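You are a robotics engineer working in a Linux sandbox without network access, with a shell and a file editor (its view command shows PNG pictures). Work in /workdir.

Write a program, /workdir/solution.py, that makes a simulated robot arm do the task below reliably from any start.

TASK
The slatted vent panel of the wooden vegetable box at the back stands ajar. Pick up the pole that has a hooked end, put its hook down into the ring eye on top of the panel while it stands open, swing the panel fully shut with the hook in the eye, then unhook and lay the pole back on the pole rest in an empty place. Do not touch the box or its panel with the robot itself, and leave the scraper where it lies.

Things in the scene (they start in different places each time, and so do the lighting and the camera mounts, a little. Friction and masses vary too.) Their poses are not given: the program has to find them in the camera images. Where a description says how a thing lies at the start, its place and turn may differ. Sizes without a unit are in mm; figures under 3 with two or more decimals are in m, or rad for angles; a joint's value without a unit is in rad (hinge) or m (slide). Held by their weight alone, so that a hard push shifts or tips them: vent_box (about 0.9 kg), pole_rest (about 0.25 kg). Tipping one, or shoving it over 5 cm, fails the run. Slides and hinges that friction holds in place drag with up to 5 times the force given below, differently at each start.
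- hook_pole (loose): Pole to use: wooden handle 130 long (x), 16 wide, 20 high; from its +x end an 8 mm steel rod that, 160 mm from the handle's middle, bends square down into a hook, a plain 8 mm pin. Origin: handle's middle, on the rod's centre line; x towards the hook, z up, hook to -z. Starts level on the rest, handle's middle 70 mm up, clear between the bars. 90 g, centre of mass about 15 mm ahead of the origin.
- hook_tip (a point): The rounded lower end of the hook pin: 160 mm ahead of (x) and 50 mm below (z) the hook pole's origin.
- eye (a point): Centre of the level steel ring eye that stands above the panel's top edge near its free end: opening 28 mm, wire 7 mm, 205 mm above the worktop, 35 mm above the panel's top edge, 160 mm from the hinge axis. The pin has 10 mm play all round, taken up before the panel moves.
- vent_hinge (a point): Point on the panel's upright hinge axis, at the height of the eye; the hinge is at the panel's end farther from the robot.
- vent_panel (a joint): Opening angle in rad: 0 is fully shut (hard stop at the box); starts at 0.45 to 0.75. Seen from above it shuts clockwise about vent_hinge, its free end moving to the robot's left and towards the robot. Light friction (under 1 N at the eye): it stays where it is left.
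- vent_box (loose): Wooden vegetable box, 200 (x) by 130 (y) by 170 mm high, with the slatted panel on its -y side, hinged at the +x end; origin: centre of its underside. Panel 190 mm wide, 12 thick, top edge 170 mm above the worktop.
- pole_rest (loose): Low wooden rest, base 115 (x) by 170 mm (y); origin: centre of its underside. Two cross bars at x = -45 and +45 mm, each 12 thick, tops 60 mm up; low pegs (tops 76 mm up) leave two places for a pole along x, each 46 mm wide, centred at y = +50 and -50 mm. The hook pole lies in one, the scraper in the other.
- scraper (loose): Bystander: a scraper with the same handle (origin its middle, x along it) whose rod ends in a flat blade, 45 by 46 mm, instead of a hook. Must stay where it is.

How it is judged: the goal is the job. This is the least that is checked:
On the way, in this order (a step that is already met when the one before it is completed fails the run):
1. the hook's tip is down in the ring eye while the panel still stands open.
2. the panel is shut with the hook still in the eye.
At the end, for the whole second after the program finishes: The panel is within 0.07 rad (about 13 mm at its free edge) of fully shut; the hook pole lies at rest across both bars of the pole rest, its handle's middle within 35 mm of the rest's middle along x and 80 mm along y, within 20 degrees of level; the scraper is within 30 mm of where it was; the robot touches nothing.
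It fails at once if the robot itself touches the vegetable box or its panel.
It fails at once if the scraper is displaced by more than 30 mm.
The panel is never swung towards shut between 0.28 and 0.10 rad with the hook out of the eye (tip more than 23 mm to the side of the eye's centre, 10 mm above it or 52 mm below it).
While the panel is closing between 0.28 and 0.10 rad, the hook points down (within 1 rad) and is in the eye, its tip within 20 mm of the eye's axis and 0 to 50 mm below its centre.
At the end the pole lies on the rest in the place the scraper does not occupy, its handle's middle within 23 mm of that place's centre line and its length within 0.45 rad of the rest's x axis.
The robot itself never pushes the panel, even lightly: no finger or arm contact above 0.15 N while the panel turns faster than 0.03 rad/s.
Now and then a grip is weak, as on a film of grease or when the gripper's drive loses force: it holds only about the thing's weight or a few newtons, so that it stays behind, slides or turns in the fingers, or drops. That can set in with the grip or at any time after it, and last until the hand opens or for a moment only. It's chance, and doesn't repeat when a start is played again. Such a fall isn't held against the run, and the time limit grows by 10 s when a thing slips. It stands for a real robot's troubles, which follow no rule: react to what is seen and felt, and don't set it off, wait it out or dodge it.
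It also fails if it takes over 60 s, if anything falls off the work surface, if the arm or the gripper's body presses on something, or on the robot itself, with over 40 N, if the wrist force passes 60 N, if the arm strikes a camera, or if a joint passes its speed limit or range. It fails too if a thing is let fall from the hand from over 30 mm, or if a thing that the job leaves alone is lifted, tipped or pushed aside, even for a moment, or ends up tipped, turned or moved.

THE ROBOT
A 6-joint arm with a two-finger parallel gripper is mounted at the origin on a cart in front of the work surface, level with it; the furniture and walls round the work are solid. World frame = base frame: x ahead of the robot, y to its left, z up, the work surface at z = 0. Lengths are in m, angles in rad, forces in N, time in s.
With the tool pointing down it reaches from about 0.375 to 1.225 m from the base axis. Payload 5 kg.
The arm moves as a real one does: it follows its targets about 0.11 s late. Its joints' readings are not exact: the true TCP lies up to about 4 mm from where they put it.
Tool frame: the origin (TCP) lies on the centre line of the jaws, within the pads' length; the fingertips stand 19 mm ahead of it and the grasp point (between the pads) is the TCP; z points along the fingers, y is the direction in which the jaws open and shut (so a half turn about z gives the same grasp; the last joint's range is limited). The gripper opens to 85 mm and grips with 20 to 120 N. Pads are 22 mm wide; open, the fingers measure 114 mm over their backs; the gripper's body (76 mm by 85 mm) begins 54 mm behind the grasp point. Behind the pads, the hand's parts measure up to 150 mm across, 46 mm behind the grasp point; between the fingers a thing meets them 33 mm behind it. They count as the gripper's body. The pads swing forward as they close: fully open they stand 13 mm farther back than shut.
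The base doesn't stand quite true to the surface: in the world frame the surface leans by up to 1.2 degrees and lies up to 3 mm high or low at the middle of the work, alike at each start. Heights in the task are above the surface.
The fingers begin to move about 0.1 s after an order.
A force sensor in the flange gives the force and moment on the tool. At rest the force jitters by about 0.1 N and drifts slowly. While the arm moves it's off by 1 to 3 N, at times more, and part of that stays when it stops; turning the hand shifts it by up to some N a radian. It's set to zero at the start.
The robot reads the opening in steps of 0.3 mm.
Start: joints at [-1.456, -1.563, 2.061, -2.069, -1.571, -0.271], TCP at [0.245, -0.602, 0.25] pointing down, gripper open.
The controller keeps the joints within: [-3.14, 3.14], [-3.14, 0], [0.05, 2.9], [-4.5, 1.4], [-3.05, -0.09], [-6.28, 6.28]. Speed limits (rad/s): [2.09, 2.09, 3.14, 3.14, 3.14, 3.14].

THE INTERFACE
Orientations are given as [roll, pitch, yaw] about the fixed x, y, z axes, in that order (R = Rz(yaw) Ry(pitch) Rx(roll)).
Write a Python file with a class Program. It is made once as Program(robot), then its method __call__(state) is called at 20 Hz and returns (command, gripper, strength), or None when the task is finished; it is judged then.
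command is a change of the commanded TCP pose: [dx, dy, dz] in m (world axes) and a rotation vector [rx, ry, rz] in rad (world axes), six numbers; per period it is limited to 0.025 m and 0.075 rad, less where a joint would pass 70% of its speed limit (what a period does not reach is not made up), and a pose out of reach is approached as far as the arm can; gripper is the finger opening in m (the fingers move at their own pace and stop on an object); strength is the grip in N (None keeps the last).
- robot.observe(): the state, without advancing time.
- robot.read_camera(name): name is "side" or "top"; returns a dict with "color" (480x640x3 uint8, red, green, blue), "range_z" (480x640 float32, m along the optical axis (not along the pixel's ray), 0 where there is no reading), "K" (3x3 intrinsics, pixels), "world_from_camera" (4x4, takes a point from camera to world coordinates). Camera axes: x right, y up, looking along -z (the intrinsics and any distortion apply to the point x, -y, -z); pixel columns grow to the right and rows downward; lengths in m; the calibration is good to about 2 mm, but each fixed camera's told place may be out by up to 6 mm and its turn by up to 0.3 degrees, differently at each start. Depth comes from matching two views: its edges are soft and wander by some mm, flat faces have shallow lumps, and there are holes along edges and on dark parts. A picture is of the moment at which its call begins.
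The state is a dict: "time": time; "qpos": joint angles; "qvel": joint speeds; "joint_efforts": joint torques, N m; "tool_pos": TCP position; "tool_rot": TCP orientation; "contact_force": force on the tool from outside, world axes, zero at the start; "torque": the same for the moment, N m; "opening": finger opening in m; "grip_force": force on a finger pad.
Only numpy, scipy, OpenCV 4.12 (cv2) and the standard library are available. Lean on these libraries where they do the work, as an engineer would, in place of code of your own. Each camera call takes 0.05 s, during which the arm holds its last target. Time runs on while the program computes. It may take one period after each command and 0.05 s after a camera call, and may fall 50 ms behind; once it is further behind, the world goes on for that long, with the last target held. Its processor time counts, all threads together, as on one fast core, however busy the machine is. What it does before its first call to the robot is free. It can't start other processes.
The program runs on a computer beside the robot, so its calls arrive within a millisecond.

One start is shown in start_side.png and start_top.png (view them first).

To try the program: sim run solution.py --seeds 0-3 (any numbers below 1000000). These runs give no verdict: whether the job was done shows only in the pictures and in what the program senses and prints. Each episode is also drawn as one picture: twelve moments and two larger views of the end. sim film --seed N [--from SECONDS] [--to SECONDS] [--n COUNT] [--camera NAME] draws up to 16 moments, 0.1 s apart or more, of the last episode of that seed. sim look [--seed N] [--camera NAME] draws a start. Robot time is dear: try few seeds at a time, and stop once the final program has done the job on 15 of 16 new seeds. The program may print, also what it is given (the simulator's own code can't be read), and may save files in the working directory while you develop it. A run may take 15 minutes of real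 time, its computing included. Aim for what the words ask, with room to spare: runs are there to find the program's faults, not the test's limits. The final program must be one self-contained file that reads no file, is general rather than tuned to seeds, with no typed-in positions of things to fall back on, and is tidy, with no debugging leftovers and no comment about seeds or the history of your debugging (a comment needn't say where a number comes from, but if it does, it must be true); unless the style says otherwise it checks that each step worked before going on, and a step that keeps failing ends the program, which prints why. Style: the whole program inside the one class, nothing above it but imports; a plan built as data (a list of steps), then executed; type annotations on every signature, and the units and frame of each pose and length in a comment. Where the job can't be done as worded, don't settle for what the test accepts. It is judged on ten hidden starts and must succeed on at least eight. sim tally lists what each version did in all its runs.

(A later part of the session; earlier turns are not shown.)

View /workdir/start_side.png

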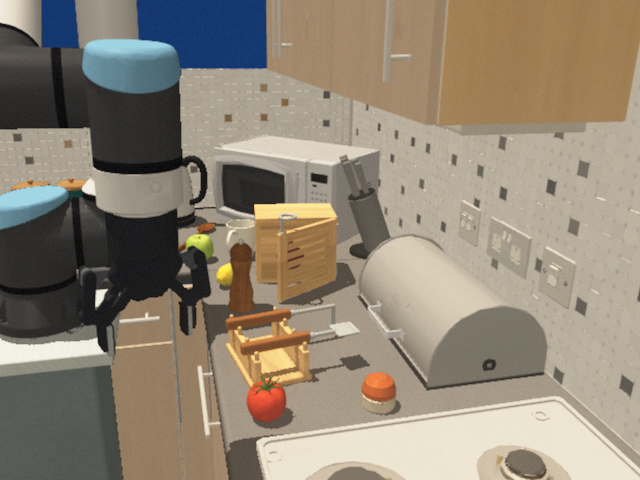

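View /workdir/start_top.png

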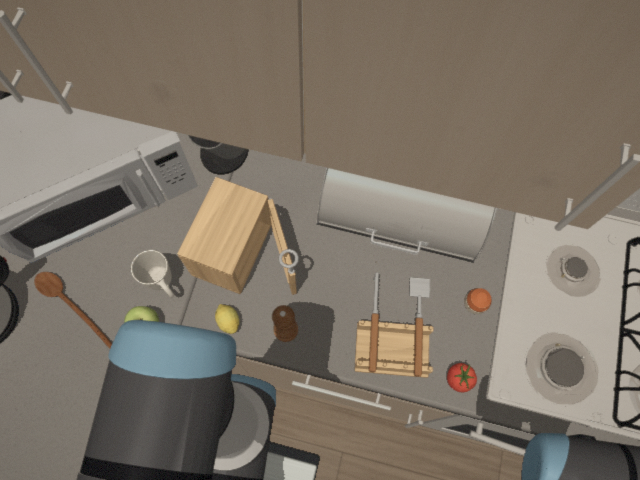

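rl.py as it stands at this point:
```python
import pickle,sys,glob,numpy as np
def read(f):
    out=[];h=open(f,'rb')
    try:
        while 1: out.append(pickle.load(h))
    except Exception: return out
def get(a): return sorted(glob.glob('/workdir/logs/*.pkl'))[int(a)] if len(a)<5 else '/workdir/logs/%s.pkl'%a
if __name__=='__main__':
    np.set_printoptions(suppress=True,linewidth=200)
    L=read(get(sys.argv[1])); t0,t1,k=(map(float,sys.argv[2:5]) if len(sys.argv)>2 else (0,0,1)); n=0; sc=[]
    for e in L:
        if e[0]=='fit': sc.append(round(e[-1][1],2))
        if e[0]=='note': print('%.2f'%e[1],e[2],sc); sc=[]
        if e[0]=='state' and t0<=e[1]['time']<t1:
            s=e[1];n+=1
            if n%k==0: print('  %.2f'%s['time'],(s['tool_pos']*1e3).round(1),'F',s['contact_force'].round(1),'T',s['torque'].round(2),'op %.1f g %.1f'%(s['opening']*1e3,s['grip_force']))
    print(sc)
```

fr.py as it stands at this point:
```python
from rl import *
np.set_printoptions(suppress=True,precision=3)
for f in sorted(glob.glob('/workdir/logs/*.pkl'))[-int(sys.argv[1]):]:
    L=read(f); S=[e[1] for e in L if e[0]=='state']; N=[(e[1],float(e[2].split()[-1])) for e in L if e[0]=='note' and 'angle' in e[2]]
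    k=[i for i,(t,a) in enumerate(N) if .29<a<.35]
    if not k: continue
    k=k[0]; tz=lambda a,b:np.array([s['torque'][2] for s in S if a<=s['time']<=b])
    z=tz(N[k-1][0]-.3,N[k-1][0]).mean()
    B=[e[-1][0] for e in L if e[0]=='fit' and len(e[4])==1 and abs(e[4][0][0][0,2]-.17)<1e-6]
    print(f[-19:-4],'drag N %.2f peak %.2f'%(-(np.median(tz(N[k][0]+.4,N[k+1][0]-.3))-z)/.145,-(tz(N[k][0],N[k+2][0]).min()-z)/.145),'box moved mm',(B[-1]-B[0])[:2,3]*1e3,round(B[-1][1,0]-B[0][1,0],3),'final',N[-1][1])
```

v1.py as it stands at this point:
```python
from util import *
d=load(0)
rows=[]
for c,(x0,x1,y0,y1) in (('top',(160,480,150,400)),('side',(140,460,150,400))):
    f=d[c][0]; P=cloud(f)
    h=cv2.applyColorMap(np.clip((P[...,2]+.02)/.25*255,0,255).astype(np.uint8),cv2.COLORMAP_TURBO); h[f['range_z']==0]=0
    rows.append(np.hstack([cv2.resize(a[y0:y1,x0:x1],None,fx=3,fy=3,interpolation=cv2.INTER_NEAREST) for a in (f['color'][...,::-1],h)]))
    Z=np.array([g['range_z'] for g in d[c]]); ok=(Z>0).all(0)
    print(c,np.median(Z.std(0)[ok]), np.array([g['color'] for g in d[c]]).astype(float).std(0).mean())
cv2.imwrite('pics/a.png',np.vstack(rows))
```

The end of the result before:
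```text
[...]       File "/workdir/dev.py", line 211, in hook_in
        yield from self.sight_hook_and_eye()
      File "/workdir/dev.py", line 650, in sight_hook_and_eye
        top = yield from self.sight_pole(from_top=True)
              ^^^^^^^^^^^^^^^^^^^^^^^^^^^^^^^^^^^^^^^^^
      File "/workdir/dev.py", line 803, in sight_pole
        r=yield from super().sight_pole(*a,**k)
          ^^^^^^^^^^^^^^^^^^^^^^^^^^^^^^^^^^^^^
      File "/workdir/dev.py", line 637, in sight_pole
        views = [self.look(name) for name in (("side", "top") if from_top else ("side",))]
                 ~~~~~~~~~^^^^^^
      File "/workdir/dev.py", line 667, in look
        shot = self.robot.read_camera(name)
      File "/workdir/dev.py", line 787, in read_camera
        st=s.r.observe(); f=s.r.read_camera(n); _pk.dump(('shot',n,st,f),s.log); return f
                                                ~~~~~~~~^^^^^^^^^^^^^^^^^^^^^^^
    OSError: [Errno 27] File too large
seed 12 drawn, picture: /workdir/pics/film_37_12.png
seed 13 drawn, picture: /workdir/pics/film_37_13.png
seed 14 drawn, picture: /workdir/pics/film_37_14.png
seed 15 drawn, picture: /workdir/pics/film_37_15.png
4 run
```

```bash
cd /workdir; python3 -c "
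import cv2,numpy as np
from rl import *
rows=[]
for a,ts in (('1799220748_a1e5',(8.5,16,19.5,30)),('1799220748_76c3',(8.5,)),('1799220748_ef1d',(8.5,19,44))):
    S=[e for e in read(get(a)) if e[0]=='shot']
    for t in ts:
        r=[]
        for n,c in (('top',(slice(170,420),slice(210,490))),('side',(slice(160,410),slice(150,430)))):
            e=[e for e in S if e[1]==n and e[2]['time']>t]; e=e[0] if e else S[-1]
            im=cv2.resize(e[3]['color'][c][...,::-1],None,fx=1.7,fy=1.7,interpolation=cv2.INTER_CUBIC); cv2.putText(im,a[-4:]+' %.1f'%e[2]['time'],(5,20),0,.7,(0,255,255),2); r.append(im)
        rows.append(np.hstack(r))
cv2.imwrite('pics/a.png',np.vstack([np.hstack(rows[i:i+2]) for i in range(0,8,2)]))
"; python3 rl.py 1799220748_a1e5 | cut -c1-200; python3 rl.py 1799220748_a1e5 34 36.5 2 | grep '^ '; python3 rl.py 1799220748_ef1d 13.6 16.5 2 | grep '^ '; python3 fr.py 4
```

View /workdir/pics/a.png

```text
0.05 eye [558.6  -8.4 205. ] angle 0.462 [0.58, 0.89, 0.56, 0.12]
0.05 scene box [0.609 0.134] rest [ 0.419 -0.264] pole [ 0.415 -0.315] [0.84, 0.45, 0.52, 0.66, 0.84, 0.09]
5.44 held [-13.5   0.    8.7] [ 0.     0.004 -0.   ] tipoff [  17.  -321.  -142.1] [0.7]
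9.24 eye [558.8  -8.4 205. ] angle 0.465 [0.46, 0.76, 0.73, 0.69, 0.78, 0.69, 0.45, 0.43, 0.45, 0.43, 0.78, 0.71, 0.12, 0.58, 0.19, 0.19, 0.36, 0.89, 0.64, 0.12, 0.23]
13.92 held [-15.3   0.    5.8] [-0. -0. -0.] tipoff [  19.1 -316.4 -142.9] [0.62]
17.02 held [-12.7   2.3   3.4] [-0.    -0.016  0.004] tipoff [ 3.8  2.2 30.1] [0.67]
17.02 eye [559.   -8.2 205. ] angle 0.465 [0.59, 0.8, 0.8]
17.70 held [-10.6   2.3   3.5] [-0.    -0.018  0.005] tipoff [ 2.1 -0.3 14.4] [0.71]
17.70 eye [558.3  -9.1 205. ] angle 0.468 [0.6, 0.75, 0.75]
19.18 held [-8.8  2.2  3.4] [ 0.    -0.012  0.001] tipoff [  1.4  -0.9 -21.1] [0.7]
19.18 eye [558.9  -8.3 205. ] angle 0.465 [0.6, 0.75, 0.75]
20.48 held [-9.3  1.9  3.6] [-0.    -0.011  0.011] tipoff [-11.1  31.5 -20.2] [0.74]
20.48 eye [558.7  -8.5 205. ] angle 0.465 [0.52, 0.88, 0.33]
20.77 held [-9.2  2.2  3.1] [-0.    -0.013  0.009] tipoff [-10.7  31.6 -20.2] [0.73]
20.77 eye [558.7  -8.5 205. ] angle 0.466 [0.53, 0.88, 0.32]
22.05 held [-13.6   4.    3.4] [ 0.    -0.01  -0.005] tipoff [-15.2  32.1  34.7] [0.72]
22.05 eye [558.6  -8.6 205. ] angle 0.466 [0.54, 0.88, 0.44]
24.98 held [-14.7   0.    4.4] [-0.   -0.01  0.  ] tipoff [  15.8 -316.2 -112.6] [0.56]
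30.75 eye [558.8  -8.5 205. ] angle 0.466 [0.46, 0.75, 0.73, 0.68, 0.77, 0.69, 0.43, 0.42, 0.44, 0.42, 0.78, 0.7, 0.14, 0.58, 0.2, 0.24, 0.36, 0.89, 0.63, 0.12, 0.23]
35.04 held [-15.8   0.   -2.5] [ 0.    -0.005  0.   ] tipoff [  16.8 -317.2 -183.1] [0.72]
40.45 eye [558.8  -8.5 205. ] angle 0.466 [0.47, 0.75, 0.73, 0.68, 0.77, 0.69, 0.44, 0.42, 0.44, 0.42, 0.78, 0.71, 0.14, 0.58, 0.2, 0.19, 0.36, 0.89, 0.64, 0.12, 0.23]
45.16 held [-14.5   0.    7.2] [0.    0.007 0.   ] tipoff [  17.4 -316.6 -142.8] [0.63]
[]
  34.09 [ 430.9 -316.5   60. ] F [-3.9 -0.8  0. ] T [ 0.   -0.09  0.04] op 50.0 g 0.0
  34.19 [ 431.  -316.5   59.5] F [-3.7 -0.4  0.8] T [-0.   -0.1   0.04] op 50.0 g 0.0
  34.29 [ 431.  -316.5   59.5] F [-3.7 -0.6  1.3] T [-0.02 -0.11  0.04] op 44.1 g 0.0
  34.39 [ 431.  -316.5   59.5] F [-3.7 -0.5  0.8] T [-0.01 -0.1   0.04] op 29.4 g 0.0
  34.49 [ 431.  -316.5   59.5] F [-8.1  2.4 18.7] T [0.84 0.87 0.03] op 15.0 g 76.9
  34.59 [ 431.1 -316.7   59.7] F [-3.7 -0.6  4.2] T [ 0.08 -0.05  0.04] op 15.0 g 77.9
  34.69 [ 431.1 -316.7   59.7] F [-3.4 -1.2  2.3] T [-0.08 -0.2   0.04] op 15.0 g 77.7
  34.79 [ 430.9 -316.5   60.6] F [-3.3 -1.  -0.5] T [-0.01 -0.07  0.04] op 15.8 g 11.1
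  34.89 [ 430.9 -316.5   63.7] F [-3.5  0.  -0.8] T [-0.02 -0.07  0.04] op 15.8 g 8.5
  34.99 [ 430.9 -316.6   66.2] F [-3.4  0.3 -0.1] T [-0.01 -0.07  0.05] op 15.8 g 7.4
  35.14 [ 431.  -316.7   67.2] F [-3.9 -0.6 -0.3] T [-0.04 -0.08  0.05] op 15.8 g 7.1
  35.24 [ 430.9 -316.4   68. ] F [-4.  -0.4 -1.7] T [-0.04 -0.07  0.05] op 15.8 g 8.8
  35.34 [ 431.  -315.9   70. ] F [-4.2 -0.4 -0.4] T [-0.02 -0.09  0.04] op 15.8 g 8.8
  35.44 [ 431.1 -315.7   71.4] F [-3.5 -0.5 -0.7] T [-0.03 -0.07  0.04] op 15.8 g 8.8
  35.54 [ 431.1 -315.6   71.7] F [-3.5 -0.4 -0.6] T [-0.02 -0.08  0.05] op 15.8 g 8.8
  35.64 [ 431.2 -315.6   71.6] F [-3.4 -0.1  0.8] T [ 0.1  -0.06  0.04] op 15.8 g 9.0
  35.74 [ 431.2 -315.6   71.3] F [-3.6 -0.5  1.1] T [ 0.11 -0.08  0.04] op 15.8 g 9.1
  35.84 [ 431.2 -315.6   70.7] F [-3.5 -0.2  1.3] T [ 0.1  -0.09  0.04] op 15.8 g 9.3
  35.94 [ 431.2 -315.6   69.9] F [-3.9 -0.1  1.5] T [ 0.07 -0.09  0.05] op 15.8 g 9.5
  36.04 [ 431.2 -315.6   68.9] F [-3.6  0.3  1.1] T [ 0.06 -0.08  0.05] op 15.8 g 9.8
  36.14 [ 431.2 -315.6   67.8] F [-4.  -0.3  1.5] T [ 0.06 -0.09  0.04] op 15.8 g 10.2
  36.24 [ 431.2 -315.6   66.7] F [-4.2 -0.6  2. ] T [ 0.05 -0.1   0.05] op 15.8 g 10.6
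  36.34 [ 431.2 -315.5   65.5] F [-3.5 -1.1  2.6] T [ 0.02 -0.11  0.03] op 15.8 g 9.2
  36.44 [ 431.2 -315.5   64.3] F [-3.6 -0.7  1.5] T [-0.02 -0.09  0.04] op 15.8 g 9.0
  13.68 [ 466.3 -235.3   59.4] F [-4.1  3.4 17.7] T [0.89 1.13 0.05] op 15.0 g 78.6
  13.78 [ 466.4 -235.4   59.5] F [0.5 0.4 3.4] T [ 0.05  0.08 -0.01] op 15.0 g 77.8
  13.88 [ 466.4 -235.4   59.5] F [ 1.3 -0.4  1.9] T [-0.12 -0.07 -0.01] op 15.0 g 78.0
  13.97 [ 466.2 -235.2   60.4] F [ 1.   0.4 -1.5] T [-0.03  0.05 -0.01] op 15.8 g 10.2
  14.07 [ 466.1 -235.3   64.3] F [ 1.4  0.8 -0.9] T [ 0.    0.04 -0.02] op 16.0 g 4.4
  14.18 [ 466.2 -235.4   68.8] F [ 1.1 -0.1 -0.8] T [-0.01  0.03 -0.01] op 16.0 g 3.7
  14.28 [ 466.2 -235.5   71. ] F [ 1.1  1.3 -0.7] T [-0.01  0.03 -0.02] op 16.0 g 3.4
  14.43 [ 466.2 -235.6   71.6] F [ 1.   0.7 -1.3] T [ 0.01  0.08 -0.03] op 16.0 g 4.2
  14.53 [ 467.3 -236.7   72.4] F [-0.1  0.5 -1.7] T [ 0.01  0.08 -0.01] op 15.8 g 4.3
  14.62 [ 469.3 -239.    74.1] F [ 0.6 -0.4 -0.7] T [-0.02  0.05 -0.01] op 15.8 g 4.3
  14.72 [ 471.  -240.8   75.4] F [ 0.7 -0.5 -0.8] T [-0.04  0.02 -0.01] op 15.8 g 4.3
  14.82 [ 471.5 -241.4   75.8] F [ 0.7  0.4 -0.7] T [-0.02  0.05 -0.01] op 15.8 g 4.3
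  14.93 [ 471.6 -241.4   75.8] F [ 0.5  0.3 -0.1] T [ 0.03  0.07 -0.02] op 15.8 g 4.4
  15.03 [ 471.6 -241.4   75.6] F [0.4 0.4 0.4] T [ 0.05  0.04 -0.02] op 15.8 g 4.4
  15.12 [ 471.6 -241.4   75.1] F [ 1.4  0.2 -0.1] T [ 0.06  0.04 -0.01] op 15.8 g 4.5
  15.22 [ 471.7 -241.4   74.4] F [0.4 1.2 0.6] T [ 0.05  0.04 -0.02] op 15.8 g 4.6
  15.32 [ 471.7 -241.4   73.5] F [1.5 0.8 0.5] T [ 0.06  0.04 -0.02] op 15.8 g 4.7
  15.43 [ 471.7 -241.4   72.4] F [0.7 0.5 0.5] T [ 0.06  0.04 -0.01] op 15.8 g 4.9
  15.53 [ 471.7 -241.4   71.3] F [1.5 0.  0.8] T [ 0.07  0.04 -0.02] op 15.8 g 5.1
  15.62 [ 471.7 -241.3   70.1] F [0.8 0.4 0.7] T [ 0.05  0.04 -0.02] op 15.8 g 4.6
  15.72 [ 471.7 -241.3   69. ] F [0.3 0.1 0.7] T [ 0.04  0.04 -0.01] op 16.0 g 4.3
  15.82 [ 471.7 -241.3   67.9] F [0.3 0.6 0.7] T [ 0.01  0.04 -0.02] op 16.0 g 4.3
  15.93 [ 471.7 -241.3   66.9] F [0.3 0.4 0.4] T [-0.02  0.04 -0.01] op 16.0 g 4.3
  16.02 [ 471.8 -241.3   66.1] F [0.5 0.4 0.8] T [-0.03  0.04 -0.02] op 16.0 g 4.3
  16.12 [ 471.8 -241.3   65.5] F [ 0.3 -0.2  0.5] T [-0.04  0.05 -0.02] op 16.0 g 4.3
  16.23 [ 471.8 -241.3   65.1] F [0.9 0.5 0.6] T [-0.04  0.04 -0.02] op 16.0 g 4.3
  16.32 [ 471.8 -241.3   64.9] F [0.9 0.2 0.5] T [-0.05  0.04 -0.02] op 16.0 g 4.3
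  16.43 [ 471.8 -241.3   64.9] F [0.7 0.2 0.4] T [-0.03  0.05 -0.03] op 16.0 g 4.3
1799220748_90c4 drag N 1.48 peak 1.58 box moved mm [-0.211  1.887] -0.005 final 0.012
1799220748_ef1d drag N 0.45 peak 0.55 box moved mm [0.06  1.217] -0.004 final -0.002
```

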